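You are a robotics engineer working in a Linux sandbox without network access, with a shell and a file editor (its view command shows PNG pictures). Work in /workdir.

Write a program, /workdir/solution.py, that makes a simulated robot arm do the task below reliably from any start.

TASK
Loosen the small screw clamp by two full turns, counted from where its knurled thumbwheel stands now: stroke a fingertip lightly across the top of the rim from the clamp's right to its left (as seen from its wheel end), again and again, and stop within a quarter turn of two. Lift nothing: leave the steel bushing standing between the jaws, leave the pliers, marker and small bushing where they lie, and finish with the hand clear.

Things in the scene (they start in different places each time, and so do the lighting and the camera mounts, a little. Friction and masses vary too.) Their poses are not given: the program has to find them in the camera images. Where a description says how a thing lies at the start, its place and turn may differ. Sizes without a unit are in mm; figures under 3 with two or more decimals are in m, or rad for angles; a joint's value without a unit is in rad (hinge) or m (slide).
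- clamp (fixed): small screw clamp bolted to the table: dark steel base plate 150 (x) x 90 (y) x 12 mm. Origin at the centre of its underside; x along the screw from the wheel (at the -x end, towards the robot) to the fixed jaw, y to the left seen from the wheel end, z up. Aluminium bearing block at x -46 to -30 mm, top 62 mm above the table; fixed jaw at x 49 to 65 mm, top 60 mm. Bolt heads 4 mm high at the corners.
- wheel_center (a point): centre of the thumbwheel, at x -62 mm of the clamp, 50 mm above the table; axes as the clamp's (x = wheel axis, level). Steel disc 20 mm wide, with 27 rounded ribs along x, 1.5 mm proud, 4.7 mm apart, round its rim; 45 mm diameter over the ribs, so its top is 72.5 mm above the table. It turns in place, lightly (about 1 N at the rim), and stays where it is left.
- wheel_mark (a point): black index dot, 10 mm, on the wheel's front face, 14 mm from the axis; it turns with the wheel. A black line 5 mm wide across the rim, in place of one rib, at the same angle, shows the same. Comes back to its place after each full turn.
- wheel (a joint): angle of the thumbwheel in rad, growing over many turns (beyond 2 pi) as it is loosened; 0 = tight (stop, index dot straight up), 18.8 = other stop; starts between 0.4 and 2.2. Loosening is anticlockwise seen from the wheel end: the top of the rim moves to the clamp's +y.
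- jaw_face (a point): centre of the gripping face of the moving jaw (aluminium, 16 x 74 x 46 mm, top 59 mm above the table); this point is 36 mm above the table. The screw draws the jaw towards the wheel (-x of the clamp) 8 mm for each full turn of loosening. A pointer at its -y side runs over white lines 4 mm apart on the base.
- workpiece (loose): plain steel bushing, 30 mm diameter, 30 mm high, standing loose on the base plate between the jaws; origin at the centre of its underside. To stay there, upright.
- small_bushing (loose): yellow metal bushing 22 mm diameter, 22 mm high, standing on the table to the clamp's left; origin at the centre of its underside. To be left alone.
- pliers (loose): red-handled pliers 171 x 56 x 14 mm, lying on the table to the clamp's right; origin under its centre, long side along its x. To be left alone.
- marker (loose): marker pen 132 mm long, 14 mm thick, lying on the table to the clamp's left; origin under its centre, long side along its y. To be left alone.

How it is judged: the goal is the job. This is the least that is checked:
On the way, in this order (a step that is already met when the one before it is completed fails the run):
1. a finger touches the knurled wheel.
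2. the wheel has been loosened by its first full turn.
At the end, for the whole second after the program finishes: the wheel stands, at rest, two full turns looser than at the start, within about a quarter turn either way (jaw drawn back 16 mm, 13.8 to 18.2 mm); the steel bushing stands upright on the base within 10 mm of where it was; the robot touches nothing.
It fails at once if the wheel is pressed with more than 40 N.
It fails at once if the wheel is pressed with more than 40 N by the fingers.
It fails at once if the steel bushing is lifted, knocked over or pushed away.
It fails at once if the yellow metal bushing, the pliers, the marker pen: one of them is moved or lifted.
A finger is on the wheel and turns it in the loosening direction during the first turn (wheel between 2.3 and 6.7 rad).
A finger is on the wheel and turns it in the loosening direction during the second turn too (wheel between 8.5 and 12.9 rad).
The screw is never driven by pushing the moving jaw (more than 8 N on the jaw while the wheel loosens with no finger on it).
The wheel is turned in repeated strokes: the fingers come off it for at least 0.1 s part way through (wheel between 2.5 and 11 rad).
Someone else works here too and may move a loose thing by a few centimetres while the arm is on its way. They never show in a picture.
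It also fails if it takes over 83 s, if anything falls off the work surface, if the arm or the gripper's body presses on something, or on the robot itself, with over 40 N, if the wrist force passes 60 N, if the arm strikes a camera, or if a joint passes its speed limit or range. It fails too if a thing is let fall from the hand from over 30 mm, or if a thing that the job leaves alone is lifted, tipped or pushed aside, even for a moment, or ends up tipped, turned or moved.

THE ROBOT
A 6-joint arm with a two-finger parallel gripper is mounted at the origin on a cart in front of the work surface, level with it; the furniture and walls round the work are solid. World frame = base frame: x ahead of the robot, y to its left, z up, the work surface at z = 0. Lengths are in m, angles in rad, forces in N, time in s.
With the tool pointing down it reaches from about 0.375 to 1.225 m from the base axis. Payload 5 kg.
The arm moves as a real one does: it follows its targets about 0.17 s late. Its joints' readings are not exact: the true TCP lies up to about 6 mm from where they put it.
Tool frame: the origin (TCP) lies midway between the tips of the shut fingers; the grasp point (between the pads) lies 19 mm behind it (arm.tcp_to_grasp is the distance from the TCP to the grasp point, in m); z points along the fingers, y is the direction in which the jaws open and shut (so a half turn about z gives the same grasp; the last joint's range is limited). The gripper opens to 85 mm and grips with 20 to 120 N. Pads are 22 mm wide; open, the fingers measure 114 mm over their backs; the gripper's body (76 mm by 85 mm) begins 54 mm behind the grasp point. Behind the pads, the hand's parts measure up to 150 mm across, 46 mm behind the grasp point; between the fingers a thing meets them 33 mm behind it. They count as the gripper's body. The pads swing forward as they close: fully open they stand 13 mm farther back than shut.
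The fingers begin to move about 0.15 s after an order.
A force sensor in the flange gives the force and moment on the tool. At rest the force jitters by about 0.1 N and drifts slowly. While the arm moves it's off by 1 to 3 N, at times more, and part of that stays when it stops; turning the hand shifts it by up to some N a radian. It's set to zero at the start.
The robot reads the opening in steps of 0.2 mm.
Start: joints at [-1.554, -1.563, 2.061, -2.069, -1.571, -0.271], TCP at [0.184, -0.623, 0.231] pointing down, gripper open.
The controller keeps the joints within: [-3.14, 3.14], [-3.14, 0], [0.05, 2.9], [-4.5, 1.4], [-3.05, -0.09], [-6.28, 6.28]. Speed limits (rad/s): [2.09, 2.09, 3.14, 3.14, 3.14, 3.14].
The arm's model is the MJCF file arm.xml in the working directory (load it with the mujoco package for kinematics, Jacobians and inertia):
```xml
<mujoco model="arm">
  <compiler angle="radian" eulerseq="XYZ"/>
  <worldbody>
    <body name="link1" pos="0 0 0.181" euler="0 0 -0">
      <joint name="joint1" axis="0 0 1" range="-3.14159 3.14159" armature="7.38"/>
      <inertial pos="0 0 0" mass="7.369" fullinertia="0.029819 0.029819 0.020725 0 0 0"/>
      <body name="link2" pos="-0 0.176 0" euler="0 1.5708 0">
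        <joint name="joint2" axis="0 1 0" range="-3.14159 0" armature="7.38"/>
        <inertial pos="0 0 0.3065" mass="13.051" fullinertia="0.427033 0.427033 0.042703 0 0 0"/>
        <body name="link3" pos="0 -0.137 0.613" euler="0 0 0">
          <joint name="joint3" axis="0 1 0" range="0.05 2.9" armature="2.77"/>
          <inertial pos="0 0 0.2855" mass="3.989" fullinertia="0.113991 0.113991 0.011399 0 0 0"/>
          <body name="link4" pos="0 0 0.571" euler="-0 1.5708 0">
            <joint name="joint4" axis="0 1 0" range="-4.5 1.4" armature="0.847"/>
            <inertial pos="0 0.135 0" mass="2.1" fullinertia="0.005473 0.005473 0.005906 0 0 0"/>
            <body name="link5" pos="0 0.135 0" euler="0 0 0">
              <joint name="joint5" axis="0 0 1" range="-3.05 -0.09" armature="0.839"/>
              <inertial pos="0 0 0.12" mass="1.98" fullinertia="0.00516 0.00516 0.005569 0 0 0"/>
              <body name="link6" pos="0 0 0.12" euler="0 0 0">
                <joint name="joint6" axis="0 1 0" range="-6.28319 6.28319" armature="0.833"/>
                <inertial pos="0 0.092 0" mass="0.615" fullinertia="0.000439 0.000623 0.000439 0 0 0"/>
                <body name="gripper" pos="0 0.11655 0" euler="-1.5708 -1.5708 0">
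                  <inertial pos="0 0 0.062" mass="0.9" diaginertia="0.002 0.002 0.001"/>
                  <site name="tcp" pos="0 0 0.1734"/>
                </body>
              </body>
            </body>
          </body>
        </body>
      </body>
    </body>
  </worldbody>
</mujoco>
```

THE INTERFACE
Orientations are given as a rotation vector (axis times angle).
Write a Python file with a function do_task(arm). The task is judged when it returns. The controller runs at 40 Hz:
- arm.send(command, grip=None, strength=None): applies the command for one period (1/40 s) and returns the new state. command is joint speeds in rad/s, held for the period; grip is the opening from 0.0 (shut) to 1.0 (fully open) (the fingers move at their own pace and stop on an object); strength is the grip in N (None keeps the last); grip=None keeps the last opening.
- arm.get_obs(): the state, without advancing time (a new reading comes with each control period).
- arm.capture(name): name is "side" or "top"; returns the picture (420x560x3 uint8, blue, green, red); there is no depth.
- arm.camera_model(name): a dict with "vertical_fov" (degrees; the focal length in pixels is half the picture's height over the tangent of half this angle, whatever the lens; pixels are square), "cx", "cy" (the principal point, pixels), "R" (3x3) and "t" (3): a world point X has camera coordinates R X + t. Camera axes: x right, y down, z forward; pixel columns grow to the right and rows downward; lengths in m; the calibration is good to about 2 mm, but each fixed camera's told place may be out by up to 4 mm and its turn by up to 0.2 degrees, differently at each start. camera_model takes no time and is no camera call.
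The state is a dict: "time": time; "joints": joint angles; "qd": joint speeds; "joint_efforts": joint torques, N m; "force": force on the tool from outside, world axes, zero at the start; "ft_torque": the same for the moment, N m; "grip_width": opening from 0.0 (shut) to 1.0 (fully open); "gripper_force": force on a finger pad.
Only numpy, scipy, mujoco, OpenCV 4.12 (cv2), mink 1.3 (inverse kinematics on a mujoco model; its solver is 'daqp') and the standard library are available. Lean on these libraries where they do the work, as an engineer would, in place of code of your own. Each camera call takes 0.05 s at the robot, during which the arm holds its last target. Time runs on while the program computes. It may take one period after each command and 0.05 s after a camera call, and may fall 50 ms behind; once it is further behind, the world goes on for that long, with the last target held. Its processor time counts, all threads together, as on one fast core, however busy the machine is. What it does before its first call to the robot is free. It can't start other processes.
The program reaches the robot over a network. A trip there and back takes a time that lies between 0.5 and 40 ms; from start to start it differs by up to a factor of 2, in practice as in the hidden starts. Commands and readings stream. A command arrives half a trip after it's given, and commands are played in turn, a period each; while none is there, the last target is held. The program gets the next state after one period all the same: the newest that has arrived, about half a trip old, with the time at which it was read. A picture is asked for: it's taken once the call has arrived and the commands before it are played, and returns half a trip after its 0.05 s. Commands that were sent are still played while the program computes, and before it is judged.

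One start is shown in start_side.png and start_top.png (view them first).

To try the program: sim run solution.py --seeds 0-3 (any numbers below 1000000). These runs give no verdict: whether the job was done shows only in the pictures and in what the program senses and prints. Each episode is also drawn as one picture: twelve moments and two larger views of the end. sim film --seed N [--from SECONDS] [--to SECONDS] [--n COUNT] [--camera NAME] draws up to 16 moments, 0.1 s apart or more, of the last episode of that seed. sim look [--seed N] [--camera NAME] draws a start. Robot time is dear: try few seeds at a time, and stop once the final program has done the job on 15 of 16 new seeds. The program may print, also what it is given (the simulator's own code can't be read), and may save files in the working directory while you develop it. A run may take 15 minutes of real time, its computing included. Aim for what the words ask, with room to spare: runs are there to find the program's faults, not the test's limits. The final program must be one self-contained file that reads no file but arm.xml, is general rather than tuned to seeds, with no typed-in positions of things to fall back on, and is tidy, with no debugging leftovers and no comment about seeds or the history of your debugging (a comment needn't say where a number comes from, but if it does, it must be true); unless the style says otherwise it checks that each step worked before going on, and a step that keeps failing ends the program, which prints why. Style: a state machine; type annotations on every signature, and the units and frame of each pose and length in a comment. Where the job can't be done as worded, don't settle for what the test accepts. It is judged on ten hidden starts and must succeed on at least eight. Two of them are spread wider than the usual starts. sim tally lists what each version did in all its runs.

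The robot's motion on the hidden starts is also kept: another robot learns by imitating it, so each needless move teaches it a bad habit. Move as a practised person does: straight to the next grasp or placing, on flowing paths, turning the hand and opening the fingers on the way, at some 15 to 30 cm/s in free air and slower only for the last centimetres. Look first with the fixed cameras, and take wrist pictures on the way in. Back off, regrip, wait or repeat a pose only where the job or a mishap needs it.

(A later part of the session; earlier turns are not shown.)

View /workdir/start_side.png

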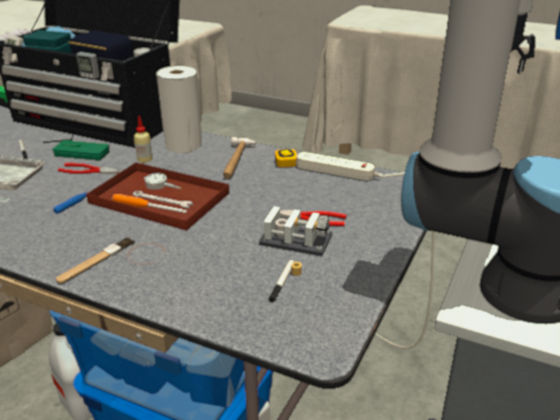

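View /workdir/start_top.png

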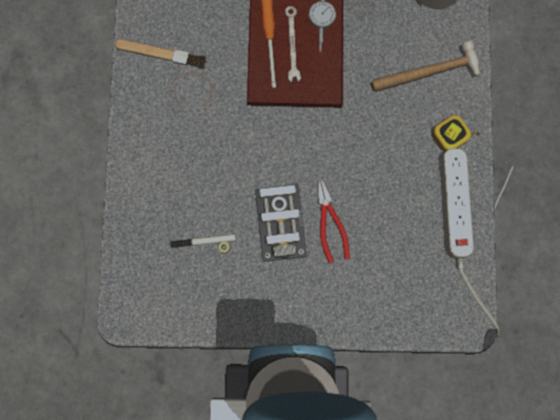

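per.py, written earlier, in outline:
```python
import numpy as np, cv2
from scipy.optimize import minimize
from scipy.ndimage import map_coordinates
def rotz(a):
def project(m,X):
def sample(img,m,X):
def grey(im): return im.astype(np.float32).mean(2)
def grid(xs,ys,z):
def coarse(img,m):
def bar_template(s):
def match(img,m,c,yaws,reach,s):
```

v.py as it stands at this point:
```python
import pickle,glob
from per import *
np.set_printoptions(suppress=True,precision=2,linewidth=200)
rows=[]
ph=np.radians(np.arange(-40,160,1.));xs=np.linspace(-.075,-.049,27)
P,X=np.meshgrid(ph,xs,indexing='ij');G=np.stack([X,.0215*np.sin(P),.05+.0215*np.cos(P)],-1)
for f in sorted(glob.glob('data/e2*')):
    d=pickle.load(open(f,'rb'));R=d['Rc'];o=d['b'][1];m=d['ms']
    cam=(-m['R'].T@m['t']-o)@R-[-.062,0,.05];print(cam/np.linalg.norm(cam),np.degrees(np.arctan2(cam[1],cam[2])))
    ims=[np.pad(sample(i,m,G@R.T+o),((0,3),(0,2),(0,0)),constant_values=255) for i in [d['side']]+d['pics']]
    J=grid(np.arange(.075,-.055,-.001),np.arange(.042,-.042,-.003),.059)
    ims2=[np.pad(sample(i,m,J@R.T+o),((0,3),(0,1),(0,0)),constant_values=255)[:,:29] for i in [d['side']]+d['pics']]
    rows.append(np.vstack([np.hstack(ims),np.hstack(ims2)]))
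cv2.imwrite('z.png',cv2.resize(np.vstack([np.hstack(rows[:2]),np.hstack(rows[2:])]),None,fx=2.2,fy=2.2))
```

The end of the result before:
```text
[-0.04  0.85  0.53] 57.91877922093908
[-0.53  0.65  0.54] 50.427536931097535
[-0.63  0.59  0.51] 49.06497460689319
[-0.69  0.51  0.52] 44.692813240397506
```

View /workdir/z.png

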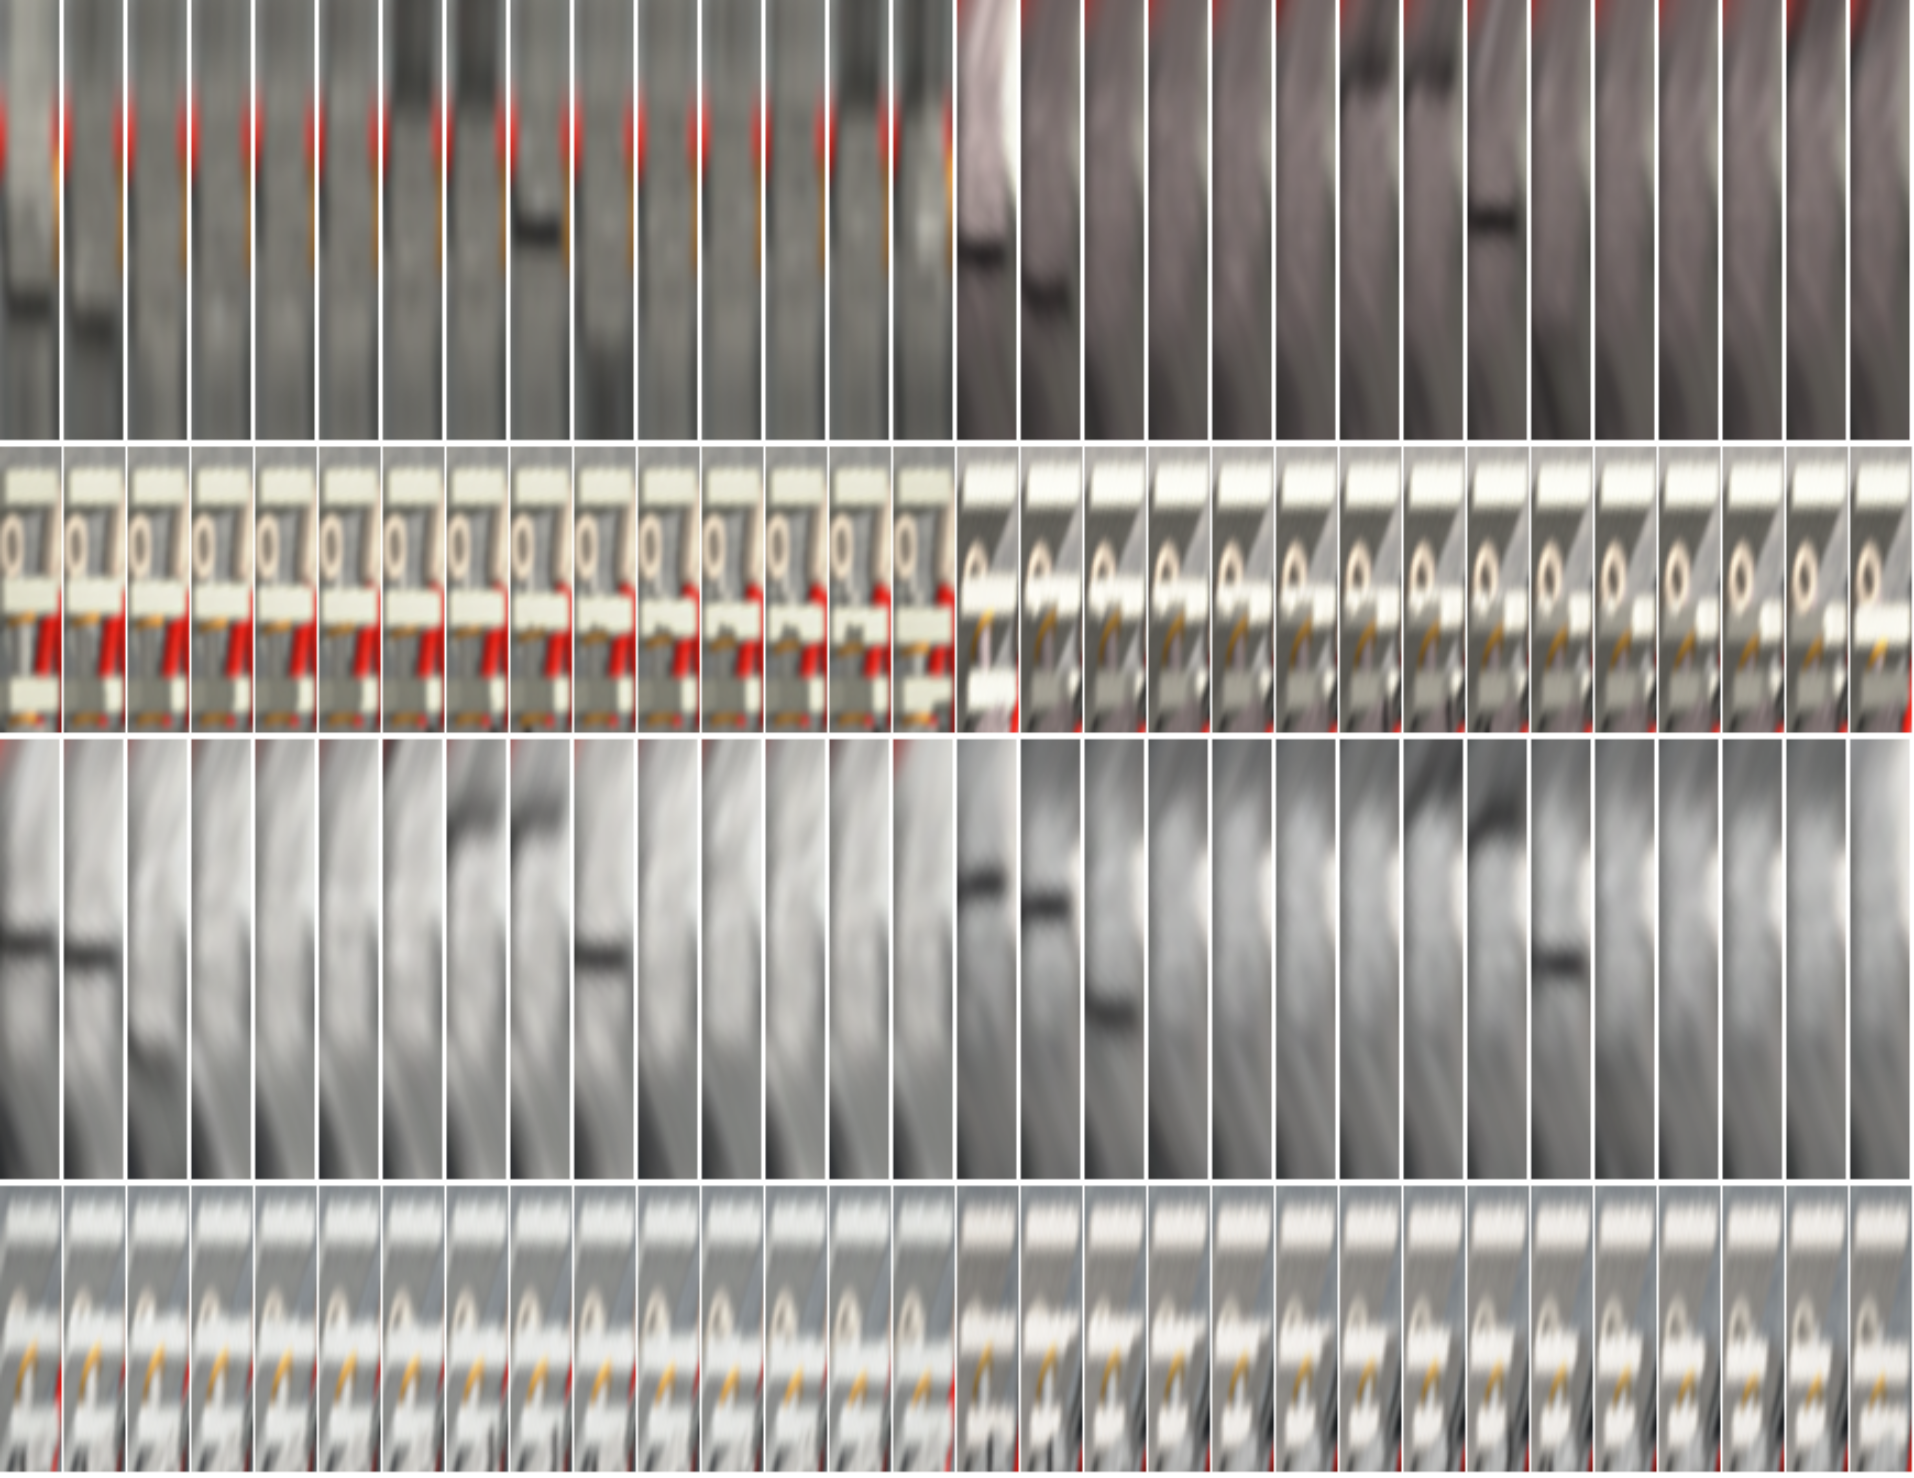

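```bash
cd /workdir; cat >> per.py <<'E'
from scipy.ndimage import gaussian_filter1d
def mark(img,m,o,R):
    cam=(-m['R'].T@m['t']-o)@R-[-.062,0,.05]; view=np.arctan2(cam[1],cam[2])
    ph=view+np.radians(np.arange(-75,76,1.));xs=np.linspace(-.068,-.056,9)
    P,X=np.meshgrid(ph,xs,indexing='ij');G=np.stack([X,.0215*np.sin(P),.05+.0215*np.cos(P)],-1)
    I=sample(img,m,G@R.T+o).mean(1);k=18
    s=1-I[k:-k]/np.minimum(I[:-2*k],I[2*k:]);i=s.argmax()
    return ph[k+i],s[i]
def bar(img,m,o,R,lo,hi,z,w):
    s=.0002;xs=np.arange(lo-.012,hi+.012,s)
    I=np.log(sample(img,m,grid(xs,np.linspace(-w,w,21),z)@R.T+o).clip(5))
    g=gaussian_filter1d(I,5,axis=0,order=1)/s*.001
    g=np.tanh(g/.15).mean(1)
    sc=g[20:-100]-g[100:-20];i=sc.argmax()
    return xs[60+i],sc[i]
E
cat > v.py <<'E'
import pickle,glob
from per import *
np.set_printoptions(suppress=True,precision=2,linewidth=200)
def gap(im,m,o,R,lo=-.014,hi=.016):
    f=bar(im,m,o,R,.053,.061,.060,.03);j=bar(im,m,o,R,lo,hi,.059,.032)
    return (f[0]-j[0]-.046)/.008*2*np.pi,j[1]
for f in sorted(glob.glob('data/g*')):
    d=pickle.load(open(f,'rb'));T,S=grey(d['top'][0]),grey(d['side'][0]);mt,ms=d['m']['top'],d['m']['side']
    a,b,c=locate(T,S,mt,ms);R=rotz(a[2])
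    print(np.array([*mark(T,mt,a[1],R),*mark(S,ms,b[1],R),*gap(T,mt,a[1],R),*gap(S,ms,b[1],R)]))
for f in sorted(glob.glob('data/e2*')):
    d=pickle.load(open(f,'rb'));R=d['Rc'];o=d['b'][1];m=d['ms'];L=d['log']
    ims=[grey(i) for i in [d['side']]+d['pics']]
    M=np.array([[*mark(i,m,o,R),*gap(i,m,o,R)] for i in ims]).T
    print(f);print(M);print(M[0,0]+np.cumsum([0]+d['trav'])/.0225)
    Y=L[:,5:8]@R[:,1];st=np.where((L[1:,1]==4)&(L[:-1,1]!=4))[0]
    cum=np.r_[0,np.cumsum(np.diff(Y)*(L[1:,-1]>1.)*(L[1:,1]>3))]/.0225
    print(M[0,0]+cum[st])
E
python v.py
```

```text
[0.43 0.75 0.45 0.58 1.41 1.43 0.31 0.73]
[0.53 0.2  1.95 0.27 2.98 1.4  3.77 0.83]
[-0.61  0.04  1.74  0.43  2.67  1.49  2.83  1.06]
[0.98 0.23 0.93 0.54 2.2  1.38 1.73 0.61]
[-0.73  0.07  1.33  0.54  2.2   1.45  2.04  0.93]
[-0.69  0.06  1.64  0.3   2.36  1.54  2.04  0.88]
[0.47 0.06 1.51 0.53 2.51 1.38 2.36 0.95]
[0.82 0.61 0.73 0.6  1.88 1.49 1.57 0.88]
data/e2_501.pkl
[[ 1.74  1.94  1.67  1.36  0.45  0.5   1.6   0.02  1.15  0.31  1.6   0.3   1.6   0.02  1.57]
 [ 0.42  0.32  0.04  0.04  0.05  0.03  0.07  0.07  0.56  0.05  0.05  0.05  0.06  0.12  0.02]
 [ 2.83  2.98  3.93  5.03  5.81  6.6   7.23  7.23  8.17  9.11 10.21 11.31 12.25 13.35 13.19]
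 [ 1.06  1.04  1.09  1.15  1.21  1.26  1.29  1.29  1.29  1.27  1.21  1.18  1.16  1.16  1.27]]
[ 1.74  1.9   2.62  3.41  4.21  5.    5.5   5.5   6.54  7.52  8.51  9.49 10.28 11.06]
[ 1.74  1.9   2.69  3.48  4.28  5.06  5.64  5.64  6.69  7.73  8.77  9.81 10.67]
data/e2_519.pkl
[[ 1.33  1.68  0.43  0.43  1.12 -0.11 -0.11 -0.11  1.05  0.32  0.65  0.65  0.62  0.41  0.41]
 [ 0.54  0.41  0.01 -0.02 -0.   -0.02  0.21  0.23  0.6   0.   -0.02 -0.02 -0.02 -0.01 -0.  ]
 [ 2.04  1.57  2.36  3.46  4.24  5.34  6.13  6.13  7.23  8.64  9.42 10.37 11.47 13.04 13.04]
 [ 0.93  0.91  0.89  0.86  0.85  0.82  0.78  0.78  0.72  0.65  0.61  0.59  0.53  0.5   0.88]]
[ 1.33  1.63  2.36  3.16  3.9   4.63  5.37  5.37  6.42  7.42  8.22  8.96  9.69 10.5 ]
[ 1.33  1.63  2.43  3.23  4.03  4.83  5.64  5.64  6.68  7.74  8.61  9.49 10.29]
data/e2_538.pkl
[[ 0.93  1.03  1.85  1.22  1.22  0.84  0.25 -0.14 -0.12  1.03  1.15  0.35  0.14  1.21  1.22]
 [ 0.54  0.58  0.06  0.03  0.03  0.02  0.02  0.25  0.3   0.58  0.04  0.07  0.03  0.02  0.02]
 [ 1.73  1.88  2.98  3.93  4.56  5.65  6.75  7.23  7.23  8.64  9.58 10.37 11.62 12.41 12.41]
 [ 0.61  0.6   0.59  0.6   0.61  0.58  0.62  0.59  0.58  0.58  0.61  0.61  0.58  0.6   0.61]]
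[ 0.93  0.97  1.76  2.5   3.3   4.1   4.9   5.42  5.42  6.42  7.41  8.47  9.34 10.08]
[0.93 0.99 1.78 2.58 3.38 4.25 5.06 5.57 5.57 6.63 7.69 8.69 9.56]
data/e2_544.pkl
[[ 0.45  0.62  1.5   0.45  1.72  1.71  1.71  1.71 -0.11  1.08  0.73  0.4   1.77  1.77  0.03]
 [ 0.58  0.6   0.44 -0.01  0.    0.01  0.    0.01  0.34  0.54 -0.02  0.01 -0.02 -0.01  0.02]
 [ 0.31 -0.16  0.63  1.73  3.14  3.93  4.71  5.81  5.97  7.38  8.33  9.42 10.21 11.   11.31]
 [ 0.73  0.68  0.65  0.6   0.59  0.58  0.54  0.52  0.51  0.52  0.53  0.54  0.53  0.52  0.73]]
[0.45 0.57 1.35 2.16 2.89 3.63 4.37 5.11 5.11 6.16 7.16 7.97 8.78 9.58]
[0.45 0.57 1.35 2.22 3.02 3.83 4.63 5.43 5.43 6.48 7.49 8.29 9.17]
```

```bash
cd /workdir; cat > solution.py <<'E'
"""Loosen the screw clamp by two turns, stroking its thumbwheel with the tip of the shut fingers.

The fixed cameras find the clamp and a light touch finds the height of the rim. The turns are counted
from the distance the fingertip rolls on the rim, corrected whenever the side camera sees the black
line on the rim, and cross-checked against the travel of the jaw.

Units are m, rad, N and s. Frames:
  world  the robot's base: x ahead, y left, z up, the table at z = 0
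  clamp  origin under the base plate's centre: x from the wheel to the fixed jaw, y left, z up
  rim    the clamp's axes, origin at the top of the wheel as the cameras place it
"""
from __future__ import annotations

from dataclasses import dataclass
from enum import Enum, auto
from typing import Any, Callable

import cv2
import mink
import mujoco
import numpy as np
from scipy.ndimage import gaussian_filter1d
from scipy.optimize import least_squares
from scipy.spatial.transform import Rotation

Array = np.ndarray

TURN = 2 * np.pi                             # rad
DT = 1 / 40                                  # s, control period
UP = np.array([0.0, 0.0, 1.0])               # unit vector, the same in all three frames

# The clamp (m, clamp frame).
BASE_HALF = (0.075, 0.045)                   # half length and half width of the base plate
WHEEL_CENTRE = np.array([-0.062, 0.0, 0.050])
WHEEL_RADIUS = 0.0225                        # over the ribs
WHEEL_HALF_WIDTH = 0.010
LINE_RADIUS = 0.0215                         # of the black line on the rim
BAR_TOP = 0.060                              # z of the three aluminium bars' tops, to within 2 mm
BAR_HALF = 0.008                             # half a bar's thickness along x
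FIXED_JAW_X = 0.057                          # centre of the fixed jaw
TIGHT_JAW_X = 0.0098                         # centre of the moving jaw at wheel angle 0
JAW_PER_RAD = 0.008 / TURN                   # m/rad, towards -x
BARS = ((-0.038, 0.032), (0.009, 0.037), (FIXED_JAW_X, 0.035))   # (centre x, half width) at the start

# Seeing.
SEARCH_X, SEARCH_Y = (0.25, 1.0), (-0.45, 0.45)   # m, world: the part of the table that is searched
SEARCH_YAW = np.radians(np.arange(-80, 81, 5))    # rad, world: the wheel end faces the robot
MIN_TOP_MATCH, MIN_SIDE_MATCH = 0.4, 0.3     # normalised correlation
MIN_LINE_CONTRAST = 0.18                     # share by which the line is darker than the rim beside it
LINE_GATE = 1.2                              # rad, farthest the line may be from where it is expected

# Moving.
MAX_JOINT_SPEED = 1.7                        # rad/s
TRAVEL_SPEED = 0.28                          # m/s
ACCELERATION = 0.7                           # m/s^2
LANDING_RATE = 6.0                           # 1/s, speed allowed per metre still to go
TOUCH_SPEED = 0.006                          # m/s
TOUCH_RANGE = 0.008                          # m, rim frame: the rim is felt for from z = +this to -this
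TOUCH_Y = -0.005                             # m, rim frame: right of the top, where the first stroke starts
SWOOP = 0.10                                 # m, height from which a free path curves down onto its goal
CLEAR_HEIGHT = 0.10                          # m, final rise of the hand

# Stroking.
HALF_STROKE = 0.018                          # m along rim y, each way from the top of the wheel
HALF_CONTACT = 0.0115                        # m along rim y, the part of it in which the tip is on the rim
EDGE_TRAVEL = 0.003                          # m of rim per stroke, pushed too lightly to be felt
LIFT = 0.006                                 # m above the stroke, on the way back
FIRST_STROKE_TIME, STROKE_TIME, RETURN_TIME = 1.0, 0.8, 0.55   # s
FINGER_STIFFNESS = 35e3                      # N/m, fingertip on the rim
PRESS_DEPTH = 0.0005                         # m below the rim: about 8 N with the arm's own give
GAP_DEPTH = 0.00025                          # m deeper, to reach past the rib that the black line replaces
GAP_ANGLES = (-0.6, 0.25)                    # rad, wheel angles from which a stroke meets that gap early
MISS_DEPTH = 0.0002                          # m deeper after a stroke that did not grip
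FELT_FORCE, YIELD_FORCE, ABORT_FORCE = 2.5, 15.0, 32.0   # N
FELT_PAD_FORCE = 0.2                         # N

# The goal.
GOAL = 2 * TURN                              # rad of loosening
CLOSE_ENOUGH = 0.3                           # rad short of the goal that is not worth another stroke
GO_BACK = 0.7                                # rad short of the goal for which the hand comes back
TOLERANCE = TURN / 4                         # rad
MAX_LOOKS, MAX_MISSES = 3, 4
TIME_LIMIT = 75.0                            # s


class StepFailed(Exception):
    """A step did not work; the message says why."""


def yaw_matrix(yaw: float) -> Array:
    """Rotation by yaw (rad) about z."""
    return Rotation.from_rotvec(yaw * UP).as_matrix()


def wrap(angle: float) -> float:
    """The same angle (rad) in [-pi, pi)."""
    return (angle + np.pi) % TURN - np.pi


def level_grid(xs: Array, ys: Array, z: float) -> Array:
    """Points (m) on a level plane, in the frame of the arguments; rows run along x, columns along y."""
    x, y = np.meshgrid(xs, ys, indexing="ij")
    return np.stack([x, y, np.full_like(x, z)], axis=-1)


@dataclass(frozen=True)
class Frame:
    """A level frame."""
    origin: Array   # m, world
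    yaw: float      # rad about world z

    def to_world(self, points: Array) -> Array:
        """Points (m) from this frame to the world."""
        return points @ yaw_matrix(self.yaw).T + self.origin

    def from_world(self, points: Array) -> Array:
        """Points (m) from the world to this frame."""
        return (points - self.origin) @ yaw_matrix(self.yaw)


# ---------------------------------------------------------------- seeing

class Picture:
    """A grey picture, taken on construction, with its camera's model."""

    def __init__(self, arm: Any, camera: str) -> None:
        self.model = arm.camera_model(camera)
        self.grey = arm.capture(camera).astype(np.float32).mean(axis=2)
        self.eye = -self.model["R"].T @ self.model["t"]   # m, world

    def project(self, points: Array) -> Array:
        """Pixels (column, row) of points (m, world)."""
        focal = self.grey.shape[0] / 2 / np.tan(np.radians(self.model["vertical_fov"]) / 2)
        seen = points @ self.model["R"].T + self.model["t"]
        return focal * seen[..., :2] / seen[..., 2:] + [self.model["cx"], self.model["cy"]]

    def sample(self, points: Array) -> Array:
        """Grey levels at a two-dimensional array of points (m, world)."""
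        pixels = self.project(points).astype(np.float32)
        return cv2.remap(self.grey, pixels, None, cv2.INTER_CUBIC, borderMode=cv2.BORDER_REPLICATE)


def bar_tops(points: Array, step: float) -> Array:
    """Share of each cell (step m wide) at points (m, clamp frame) that a bar's top covers."""
    x, y = points[..., 0], points[..., 1]
    return sum(np.clip((BAR_HALF - abs(x - centre)) / step + 0.5, 0, 1) * np.clip((half - abs(y)) / step + 0.5, 0, 1)
               for centre, half in BARS).astype(np.float32)


def search_table(top: Picture) -> Frame:
    """Rough clamp frame: the best match on the table for three bright bars on a dark plate."""
    step, half = 0.002, 42   # m per cell; cells from the template's centre to its edge
    xs, ys = np.arange(*SEARCH_X, step), np.arange(*SEARCH_Y, step)
    table = top.sample(level_grid(xs, ys, BAR_TOP))
    offsets = step * np.arange(-half, half + 1)
    matches = []
    for yaw in SEARCH_YAW:
        cells = level_grid(offsets, offsets, 0.0) @ yaw_matrix(yaw)   # m, clamp frame
        x, y = cells[..., 0], cells[..., 1]
        plate = (abs(x) < BASE_HALF[0]) & (abs(y) < BASE_HALF[1])
        wheel = (abs(x - WHEEL_CENTRE[0]) < WHEEL_HALF_WIDTH) & (abs(y) < WHEEL_RADIUS)
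        template = cv2.GaussianBlur(2.5 * bar_tops(cells, step) - (plate & ~wheel), (0, 0), 1)
        _, score, _, (col, row) = cv2.minMaxLoc(cv2.matchTemplate(table, template, cv2.TM_CCOEFF_NORMED))
        matches.append((score, Frame(np.array([xs[row + half], ys[col + half], 0.0]), yaw)))
    return max(matches, key=lambda match: match[0])[1]


def fit_bars(picture: Picture, guess: Frame, reach: float, turns: Array) -> tuple[float, Frame]:
    """Match score and clamp frame as this camera sees it, within reach (m) and turns (rad) of the guess."""
    step = 0.001   # m per cell
    margin = round(reach / step)
    cells = level_grid(step * np.arange(-66 - margin, 86 + margin), step * np.arange(-50 - margin, 51 + margin),
                       BAR_TOP)   # m, clamp frame
    bars = bar_tops(cells[margin:-margin, margin:-margin], step)
    template = cv2.GaussianBlur(bars, (0, 0), 1.5) - cv2.GaussianBlur(bars, (0, 0), 7)
    matches = []
    for turn in turns:
        frame = Frame(guess.origin, guess.yaw + turn)
        scores = cv2.matchTemplate(picture.sample(frame.to_world(cells)), template, cv2.TM_CCOEFF_NORMED)
        _, score, _, (col, row) = cv2.minMaxLoc(scores)
        shift = step * np.array([row - margin, col - margin, 0.0])   # m, clamp frame
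        matches.append((score, Frame(frame.to_world(shift), frame.yaw)))
    return max(matches, key=lambda match: match[0])


def merge_views(views: list[tuple[Picture, Frame]]) -> Frame:
    """The clamp frame that best fits, in pixels, what each camera sees; the yaw is the first view's."""
    def pixel_errors(xy: Array) -> Array:   # xy: m, world
        return np.concatenate([picture.project(np.append(xy, BAR_TOP)) - picture.project(seen.origin + BAR_TOP * UP)
                               for picture, seen in views])

    first = views[0][1]
    return Frame(np.append(least_squares(pixel_errors, first.origin[:2]).x, 0.0), first.yaw)


def line_angle(picture: Picture, clamp: Frame, expected: float) -> float | None:
    """Wheel angle (rad) near the expected one from the black line on the rim; None if it is not seen there."""
    eye = clamp.from_world(picture.eye) - WHEEL_CENTRE   # m, clamp axes
    angles = np.arctan2(eye[1], eye[2]) + np.radians(np.arange(-75, 76))
    angle, x = np.meshgrid(angles, 0.6 * WHEEL_HALF_WIDTH * np.linspace(-1, 1, 9), indexing="ij")
    rim = WHEEL_CENTRE + np.stack([x, LINE_RADIUS * np.sin(angle), LINE_RADIUS * np.cos(angle)], axis=-1)
    level = picture.sample(clamp.to_world(rim)).mean(axis=1).clip(1)
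    beside = 18   # degrees from the line's middle to plain rim
    contrast = 1 - level[beside:-beside] / np.minimum(level[:-2 * beside], level[2 * beside:])
    error = wrap(angles[beside + contrast.argmax()] - expected)
    return expected + error if contrast.max() > MIN_LINE_CONTRAST and abs(error) < LINE_GATE else None


def bar_centre(picture: Picture, clamp: Frame, low: float, high: float) -> float:
    """Centre x of the bright bar that lies between low and high (all m, clamp frame)."""
    step, pad = 0.0002, 20   # m per cell; spare cells at each end
    half = round(BAR_HALF / step)
    xs = np.arange(low - (half + pad) * step, high + (half + pad) * step, step)
    level = picture.sample(clamp.to_world(level_grid(xs, np.linspace(-0.03, 0.03, 21), BAR_TOP)))
    # Relative, saturating slopes count the same in the hand's shadow as in the light.
    slope = gaussian_filter1d(np.log(level.clip(5)), 5, axis=0, order=1)
    edge = np.tanh(slope / 0.03).mean(axis=1)[pad:-pad]
    return xs[pad + half + np.argmax(edge[:-2 * half] - edge[2 * half:])]


def jaw_angle(picture: Picture, clamp: Frame, most: float) -> float:
    """Rough wheel angle (rad), up to most, from the distance between the two jaws."""
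    offset = bar_centre(picture, clamp, FIXED_JAW_X - 0.004, FIXED_JAW_X + 0.004) - FIXED_JAW_X
    jaw = bar_centre(picture, clamp, TIGHT_JAW_X - most * JAW_PER_RAD, TIGHT_JAW_X + 0.002) - offset
    return (TIGHT_JAW_X - jaw) / JAW_PER_RAD


# ---------------------------------------------------------------- moving

class Hand:
    """Streams TCP targets to the arm, with the fingers shut, and watches the wrist force."""

    def __init__(self, arm: Any) -> None:
        model = mujoco.MjModel.from_xml_path("arm.xml")
        self.arm = arm
        self.task = mink.FrameTask("tcp", "site", position_cost=1.0, orientation_cost=1.0)
        speeds = {model.joint(i).name: MAX_JOINT_SPEED for i in range(model.njnt)}
        self.limits = [mink.ConfigurationLimit(model), mink.VelocityLimit(model, speeds)]
        self.state = arm.get_obs()
        self.commanded = mink.Configuration(model, self.state["joints"].copy())
        self.measured = mink.Configuration(model)
        pose = self.commanded.get_transform_frame_to_world("tcp", "site")
        self.target = pose.translation().copy()                             # m, world
        self.attitude = Rotation.from_matrix(pose.rotation().as_matrix())   # tool to world
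        self.lift_forces: list[float] = []                                  # N along world z, one per period
        self.guarded = True

    def position(self) -> Array:
        """The TCP (m, world) according to the joint readings."""
        self.measured.update(self.state["joints"])
        return self.measured.get_transform_frame_to_world("tcp", "site").translation()

    def recent_lift(self) -> float:
        """Typical upward force reading (N) of the last 0.3 s: the sensor's zero, if the tip was free."""
        return float(np.median(self.lift_forces[-12:]))

    def step(self, target: Array) -> None:
        """Send the TCP to target (m, world) in one period."""
        self.target = target
        rotation = mink.SO3.from_matrix(self.attitude.as_matrix())
        self.task.set_target(mink.SE3.from_rotation_and_translation(rotation, target))
        speeds = mink.solve_ik(self.commanded, [self.task], DT, "daqp", damping=1e-9, limits=self.limits)
        self.commanded.integrate_inplace(speeds, DT)
        self.state = self.arm.send(speeds, grip=0.0)
        self.lift_forces.append(self.state["force"][2])
        force = np.linalg.norm(self.state["force"])
        if self.guarded and force > ABORT_FORCE:
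            raise StepFailed(f"the hand met a force of {force:.0f} N")

    def follow(self, path: Array, attitude: Rotation) -> None:
        """Run along a dense path (m, world), turning to attitude (tool to world) and ending at touch speed."""
        lengths = np.append(0.0, np.cumsum(np.linalg.norm(np.diff(path, axis=0), axis=1)))
        start, turn = self.attitude, (attitude * self.attitude.inv()).as_rotvec()
        done, speed = 0.0, 0.0
        while done < lengths[-1]:
            left = lengths[-1] - done
            speed = min(TRAVEL_SPEED, speed + ACCELERATION * DT,
                        TOUCH_SPEED + min(np.sqrt(2 * ACCELERATION * left), LANDING_RATE * left))
            done += speed * DT
            self.attitude = Rotation.from_rotvec(turn * ease(min(1.0, 1.1 * done / lengths[-1]))) * start
            self.step(np.array([np.interp(done, lengths, axis) for axis in path.T]))

    def swoop(self, goal: Array, attitude: Rotation) -> None:
        """Swing round the robot's base and curve down onto goal (m, world) from above."""
        start, end = (np.array([np.hypot(x, y), np.arctan2(y, x), z]) for x, y, z in (self.target, goal))
        above = end + min(SWOOP, start[2] - end[2]) * UP   # like start and end: (radius m, azimuth rad, z m)
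        u = np.linspace(0, 1, 400)[:, None]
        weights = ((1 - u) ** 3, 3 * u * (1 - u), u ** 3)
        radius, azimuth, z = (weights[0] * start + weights[1] * above + weights[2] * end).T
        self.follow(np.column_stack([radius * np.cos(azimuth), radius * np.sin(azimuth), z]), attitude)

    def rise(self) -> None:
        """Go straight up, clear of the clamp."""
        start = self.target
        for share in phases(0.8):
            self.step(start + CLEAR_HEIGHT * ease(share) * UP)


def ease(share: float) -> float:
    """Smooth step from 0 to 1."""
    return (1 - np.cos(np.pi * share)) / 2


def phases(duration: float) -> Array:
    """Share of duration (s) that has gone at the end of each of its periods."""
    return np.linspace(0, 1, round(duration / DT) + 1)[1:]


# ---------------------------------------------------------------- the job

class State(Enum):
    LOCATE = auto()
    APPROACH = auto()
    TOUCH = auto()
    STROKE = auto()
    RETURN = auto()
    COUNT = auto()
    WITHDRAW = auto()
    VERIFY = auto()
    REJOIN = auto()
    DONE = auto()


class Loosener:
    """The state machine: each state's method does its step, checks it and names the next state."""

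    rim: Frame           # the rim frame
    side_clamp: Frame    # the clamp frame as the side camera sees it, calibration error included
    start_angle: float   # rad, the wheel at the start
    angle: float         # rad, the wheel now
    seen_angle: float    # rad, the wheel when its angle was last read in a picture
    rim_z: float         # m, rim frame: TCP height at which the tip just touches the top of the wheel
    force_zero: float    # N along world z, the force reading with the tip free

    def __init__(self, arm: Any) -> None:
        self.arm = arm
        self.hand = Hand(arm)
        self.rim_y = TOUCH_Y                 # m, rim frame: TCP y at the middle of a stroke's contact
        self.trace: list[Array] = []         # since the last count: TCP y and z (m, rim frame), press (N)
        self.strokes = self.misses = self.looks = 0

    def run(self) -> None:
        steps: dict[State, Callable[[], State]] = {
            State.LOCATE: self.locate, State.APPROACH: self.approach, State.TOUCH: self.touch,
            State.STROKE: self.stroke, State.RETURN: self.swing_back, State.COUNT: self.count,
            State.WITHDRAW: self.withdraw, State.VERIFY: self.verify, State.REJOIN: self.rejoin}
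        state = State.LOCATE
        try:
            while state is not State.DONE:
                if self.hand.state["time"] > TIME_LIMIT:
                    raise StepFailed("out of time")
                state = steps[state]()
        except StepFailed as failure:
            print(f"Stopped in {state.name}: {failure}")
            if state not in (State.LOCATE, State.VERIFY):
                self.hand.guarded = False
                self.hand.rise()

    def locate(self) -> State:
        """Find the clamp and the wheel's angle with both cameras."""
        top, side = Picture(self.arm, "top"), Picture(self.arm, "side")
        top_score, top_clamp = fit_bars(top, search_table(top), 0.005, np.radians(np.arange(-4, 4.1, 0.5)))
        side_score, self.side_clamp = fit_bars(side, top_clamp, 0.035, np.zeros(1))
        if top_score < MIN_TOP_MATCH or side_score < MIN_SIDE_MATCH:
            self.looks += 1
            if self.looks == MAX_LOOKS:
                raise StepFailed(f"no clamp seen (match {top_score:.2f} from the top, {side_score:.2f} from the side)")
            return State.LOCATE
        clamp = merge_views([(top, top_clamp), (side, self.side_clamp)])
        self.rim = Frame(clamp.to_world(WHEEL_CENTRE + WHEEL_RADIUS * UP), clamp.yaw)
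        by_jaw = jaw_angle(top, top_clamp, TURN / 2)
        by_line = line_angle(side, self.side_clamp, by_jaw)
        self.start_angle = self.angle = self.seen_angle = by_jaw if by_line is None else by_line
        return State.APPROACH

    def approach(self) -> State:
        """Come to just above the wheel, pointing down, with the pads' width along the stroke."""
        axis, across, _ = yaw_matrix(self.rim.yaw).T
        attitudes = [Rotation.from_matrix(np.column_stack([sign * across, sign * axis, -UP])) for sign in (1, -1)]
        attitude = min(attitudes, key=lambda option: (option * self.hand.attitude.inv()).magnitude())
        goal = self.rim.to_world(np.array([0.0, TOUCH_Y, TOUCH_RANGE]))   # m, world
        self.hand.swoop(goal, attitude)
        if np.linalg.norm(self.hand.position() - goal) > 0.02:
            raise StepFailed("the hand did not get to the wheel")
        if self.hand.state["grip_width"] > 0.05:
            raise StepFailed("the fingers did not shut")
        return State.TOUCH

    def touch(self) -> State:
        """Sink until the fingertip feels the rim."""
        for z in np.arange(TOUCH_RANGE, -TOUCH_RANGE - 0.002, -TOUCH_SPEED * DT):
            self.force_zero = self.hand.recent_lift()
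            _, height, press = self.move_tip(TOUCH_Y, z)
            on_pad = self.hand.state["gripper_force"] > FELT_PAD_FORCE
            if press > (FELT_FORCE if on_pad else 3 * FELT_FORCE):
                self.rim_z = height + press / FINGER_STIFFNESS
                self.trace.clear()
                return State.STROKE
        raise StepFailed("the fingertip did not meet the wheel")

    def stroke(self) -> State:
        """Draw the fingertip across the rim from right to left; the last stroke only as far as is needed."""
        first = self.strokes == 0
        needed = self.remaining() * WHEEL_RADIUS   # m of rim
        last = needed < 2 * HALF_CONTACT + CLOSE_ENOUGH * WHEEL_RADIUS
        start = self.rim.from_world(self.hand.target)[1]
        end = self.rim_y + (needed - HALF_CONTACT if last else HALF_STROKE)
        depth = PRESS_DEPTH + (GAP_DEPTH if GAP_ANGLES[0] < wrap(self.angle) < GAP_ANGLES[1] else 0.0)
        # The first touch may have been on the wheel's flank, so the first stroke climbs at the least rise in force.
        yield_force = FELT_FORCE if first else YIELD_FORCE
        for share in phases(FIRST_STROKE_TIME if first else STROKE_TIME):
            _, height, press = self.move_tip(start + (end - start) * ease(share), self.rim_z - depth)
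            if press > yield_force:
                self.rim_z = max(self.rim_z, height + press / FINGER_STIFFNESS)
        self.strokes += 1
        return State.WITHDRAW if last else State.RETURN

    def swing_back(self) -> State:
        """Arc back over the wheel, off the rim, to where the next stroke starts."""
        _, start, z = self.rim.from_world(self.hand.target)
        end = self.rim_y - HALF_STROKE
        for share in phases(RETURN_TIME):
            self.move_tip(start + (end - start) * ease(share), z + LIFT * np.sin(np.pi * share) ** 1.5)
        return State.COUNT

    def count(self) -> State:
        """Check that the stroke turned the wheel, and aim the next one by what the fingertip felt."""
        felt = np.array([sample for sample in self.trace if sample[2] > FELT_FORCE])
        rolled = self.rolled()
        self.force_zero = self.hand.recent_lift()
        if self.strokes > 1 and rolled < HALF_CONTACT:
            self.misses += 1
            self.rim_z -= MISS_DEPTH
            if self.misses == MAX_MISSES:
                raise StepFailed("the fingertip keeps missing the rim")
        elif self.strokes > 1:
            self.misses = 0
            self.rim_y += 0.7 * (np.median(felt[:, 0]) - self.rim_y)
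            self.rim_z += 0.5 * (np.percentile(felt[:, 1] + felt[:, 2] / FINGER_STIFFNESS, 70) - self.rim_z)
        side = self.update_angle(rolled)
        if self.angle - self.seen_angle > TURN:
            self.check_jaw(side)
        return State.WITHDRAW if self.remaining() < CLOSE_ENOUGH else State.STROKE

    def withdraw(self) -> State:
        """Lift the hand clear."""
        self.hand.rise()
        return State.VERIFY

    def verify(self) -> State:
        """Read the wheel once more with the hand out of the way."""
        side = self.update_angle(self.rolled())
        self.check_jaw(side)
        if self.remaining() > GO_BACK:
            return State.REJOIN
        turns = (self.angle - self.start_angle) / TURN
        if self.remaining() < -TOLERANCE:
            raise StepFailed(f"the wheel went too far: {turns:.2f} turns")
        print(f"Loosened by {turns:.2f} turns in {self.strokes} strokes.")
        return State.DONE

    def rejoin(self) -> State:
        """Come back down beside the wheel for one more stroke."""
        goal = np.array([0.0, self.rim_y - HALF_STROKE, self.rim_z])   # m, rim frame
        self.hand.swoop(self.rim.to_world(goal), self.hand.attitude)
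        self.force_zero = self.hand.recent_lift()
        return State.STROKE

    def remaining(self) -> float:
        """Loosening (rad) still to do."""
        return self.start_angle + GOAL - self.angle

    def move_tip(self, y: float, z: float) -> Array:
        """One period towards (0, y, z) (m, rim frame); records and returns the sensed y, z and press (N)."""
        self.hand.step(self.rim.to_world(np.array([0.0, y, z])))
        sample = np.append(self.rim.from_world(self.hand.position())[1:], self.hand.lift_forces[-1] - self.force_zero)
        self.trace.append(sample)
        return sample

    def rolled(self) -> float:
        """Rim travel (m) under the fingertip since the last count."""
        if len(self.trace) < 2:
            return 0.0
        y, _, press = np.array(self.trace).T
        felt = np.diff(y)[press[1:] > FELT_FORCE].clip(0).sum()
        return felt + min(felt, EDGE_TRAVEL)

    def update_angle(self, rolled: float) -> Picture:
        """Add rolled (m of rim) to the count and correct it by the black line; returns the picture taken."""
        self.angle += rolled / WHEEL_RADIUS
        self.trace.clear()
        side = Picture(self.arm, "side")
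        by_line = line_angle(side, self.side_clamp, self.angle)
        if by_line is not None:
            self.angle = self.seen_angle = by_line
        return side

    def check_jaw(self, side: Picture) -> None:
        """Fail unless the jaw has drawn back as far as the count says, to within half a turn."""
        by_jaw = jaw_angle(side, self.side_clamp, 3 * TURN)
        if abs(by_jaw - self.angle) > TURN / 2:
            raise StepFailed(f"the count puts the wheel at {self.angle:.1f} rad, but the jaw at {by_jaw:.1f} rad")


def do_task(arm: Any) -> None:
    Loosener(arm).run()
E
cat > rec.py <<'E'

import pickle as _pk, os as _os
class _Rec:
    def __init__(s,a): s.a=a;s.pics=[];s.log=[];s.ev=[]
    def get_obs(s): return s.a.get_obs()
    def camera_model(s,n): return s.a.camera_model(n)
    def capture(s,n):
        i=s.a.capture(n);s.pics.append((n,i));return i
    def send(s,*a,**k):
        o=s.a.send(*a,**k);s.log.append(np.r_[o['time'],s.L.hand.target,o['joints'],o['force'],o['gripper_force']]);return o
def do_task(arm):
    r=_Rec(arm);L=r.L=Loosener(r);ua=L.update_angle
    def u(rolled):
        p=L.angle+rolled/WHEEL_RADIUS;T=np.array(L.trace or [[0,0,0]]);on=T[:,2]>2.5
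        s=ua(rolled)
        r.ev.append((len(r.log),rolled,p,L.angle,L.rim_y,L.rim_z,np.median(T[on,2]) if on.any() else 0,T[:,2].max()));return s
    L.update_angle=u
    L.run()
    name='data/r_%d_%d.pkl'%tuple(np.round(L.rim.origin[:2]*1e3))
    _pk.dump(dict(pics=r.pics,log=np.array(r.log),ev=np.array(r.ev),m={c:arm.camera_model(c) for c in('top','side')},rim=(L.rim.origin,L.rim.yaw),sc=(L.side_clamp.origin,L.side_clamp.yaw),a0=L.start_angle),open(name,'wb'))
    E=np.array(r.ev);np.set_printoptions(suppress=True,precision=2,linewidth=200)
    print(name,'yaw %.0f a0 %.2f y %.1f z %.1f'%(np.degrees(L.rim.yaw),L.start_angle,L.rim_y*1e3,L.rim_z*1e3))
    print('roll',(E[:,1]*1e3).round());print('ang',E[:,3]);print('corr',E[:,3]-E[:,2]);print('Fmed',E[:,6].round(),'Fmax',E[:,7].round())
E
cat > off.py <<'E'
import pickle,glob,solution as S,numpy as np
class A:
    def __init__(s,d):s.d=d
    def get_obs(s):return s.d['obs']
    def camera_model(s,n):return s.d['m'][n]
    def capture(s,n):return s.d[n][0]
for f in sorted(glob.glob('data/g*')):
    a=A(pickle.load(open(f,'rb')));L=S.Loosener(a);print(L.locate(),L.rim,L.start_angle)
    t=S.Picture(a,'top');c=S.fit_bars(t,S.search_table(t),.005,np.radians(np.arange(-4,4.1,.5)));print('   ',c[0],S.jaw_angle(t,c[1],3.14))
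E
python off.py && cat solution.py rec.py > dev.py && sim run dev.py --seeds 1-3
```

```text
State.APPROACH Frame(origin=array([0.54352927, 0.03970961, 0.0725    ]), yaw=np.float64(-0.4363323129985824)) 0.44842418514492977
    0.7329006791114807 0.6267258771281166
State.APPROACH Frame(origin=array([0.56068005, 0.01128626, 0.0725    ]), yaw=np.float64(-0.026179938779914945)) 1.9491852838808565
    0.7336022257804871 2.3546018366025
State.APPROACH Frame(origin=array([0.50123675, 0.04544889, 0.0725    ]), yaw=np.float64(0.4014257279586958)) 1.7439116819786817
    0.6933687925338745 1.8833629385640323
State.APPROACH Frame(origin=array([ 0.53828937, -0.02798723,  0.0725    ]), yaw=np.float64(-0.3665191429188092)) 0.9261585243774697
    0.6659888029098511 1.4121240405255628
State.APPROACH Frame(origin=array([0.51990698, 0.08832854, 0.0725    ]), yaw=np.float64(-0.19198621771937624)) 1.3551223599417759
    0.6974872350692749 1.5692036732050563
State.APPROACH Frame(origin=array([0.44524806, 0.05728096, 0.0725    ]), yaw=np.float64(-0.3839724354387525)) 1.638677931432002
    0.7143657803535461 1.569203673205052
State.APPROACH Frame(origin=array([0.49257258, 0.06743073, 0.0725    ]), yaw=np.float64(-0.11344640137963141)) 1.5050619175127595
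    0.6790164113044739 1.7262833058845422
State.APPROACH Frame(origin=array([0.50719571, 0.1247195 , 0.0725    ]), yaw=np.float64(-0.24434609527920612)) 0.7338613178140688
    0.7562245726585388 0.9408851424870966
seed 1: ran (27.13 s, 0.07 s of it while the program computed)
  peaks (forces smoothed over 0.04 s; joint_speed as a share of its limit): {'wrist_N': 12.63, 'joint_speed': 0.23}
  printed:
    Loosened by 1.97 turns in 14 strokes.
    data/r_501_45.pkl yaw 23 a0 1.74 y -6.1 z -2.1
    roll [12. 19. 19. 20. 19. 10. 27. 24. 21. 20. 20. 21. 21. 24.]
    ang [ 2.26  3.13  3.97  4.85  5.67  6.13  7.45  8.5   9.44 10.34 11.22 12.16 13.   14.1 ]
    corr [ 0.    0.    0.    0.    0.    0.    0.14  0.    0.    0.    0.    0.   -0.08  0.04]
    Fmed [ 7.  6.  6.  6.  6.  5. 11.  7.  7.  7.  7.  6.  9.  6.] Fmax [10.  8.  8.  7.  8.  7. 12.  8.  9.  8.  8.  9. 11.  7.]
seed 2: ran (26.96 s, 0.07 s of it while the program computed)
  peaks (forces smoothed over 0.04 s; joint_speed as a share of its limit): {'wrist_N': 15.38, 'joint_speed': 0.26}
  printed:
    Loosened by 1.95 turns in 14 strokes.
    data/r_538_-28.pkl yaw -21 a0 0.93 y -8.0 z -2.2
    roll [ 8. 19. 20. 20. 21. 21. 26. 21. 20. 22. 21. 21. 20. 17.]
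    ang [ 1.22  2.08  2.96  3.85  4.78  5.74  6.88  7.72  8.61  9.57 10.52 11.47 12.36 13.18]
    corr [-0.08  0.    0.    0.    0.    0.   -0.03 -0.09  0.    0.    0.    0.    0.    0.05]
    Fmed [ 9.  6.  6.  8.  7.  7. 11.  7.  8.  7.  8.  7.  8. 11.] Fmax [13.  9.  9. 10. 10. 10. 14.  9.  9.  9. 10. 10. 10. 14.]
seed 3: ran (27.17 s, 0.07 s of it while the program computed)
  peaks (forces smoothed over 0.04 s; joint_speed as a share of its limit): {'wrist_N': 13.61, 'joint_speed': 0.22}
  printed:
    Stopped in VERIFY: the count puts the wheel at 14.4 rad, but the jaw at 4.4 rad
    data/r_561_11.pkl yaw -2 a0 1.95 y -0.7 z -2.3
    roll [18. 22. 20. 20. 21. 17. 25. 20. 20. 21. 20. 21. 27. 16.]
    ang [ 2.74  3.7   4.59  5.5   6.45  6.98  8.04  8.94  9.84 10.79 11.67 12.61 13.66 14.36]
    corr [ 0.    0.    0.    0.    0.   -0.23 -0.05  0.    0.    0.    0.    0.   -0.17 -0.01]
    Fmed [ 8.  6.  7.  6.  7. 10.  6.  7.  7.  6.  7.  7.  9.  7.] Fmax [11.  8.  9.  9.  9. 12.  8. 10.  9.  9.  9.  9. 12.  9.]
seed 1 drawn, picture: /workdir/pics/film_16_1.png
seed 2 drawn, picture: /workdir/pics/film_16_2.png
seed 3 drawn, picture: /workdir/pics/film_16_3.png
3 run
```

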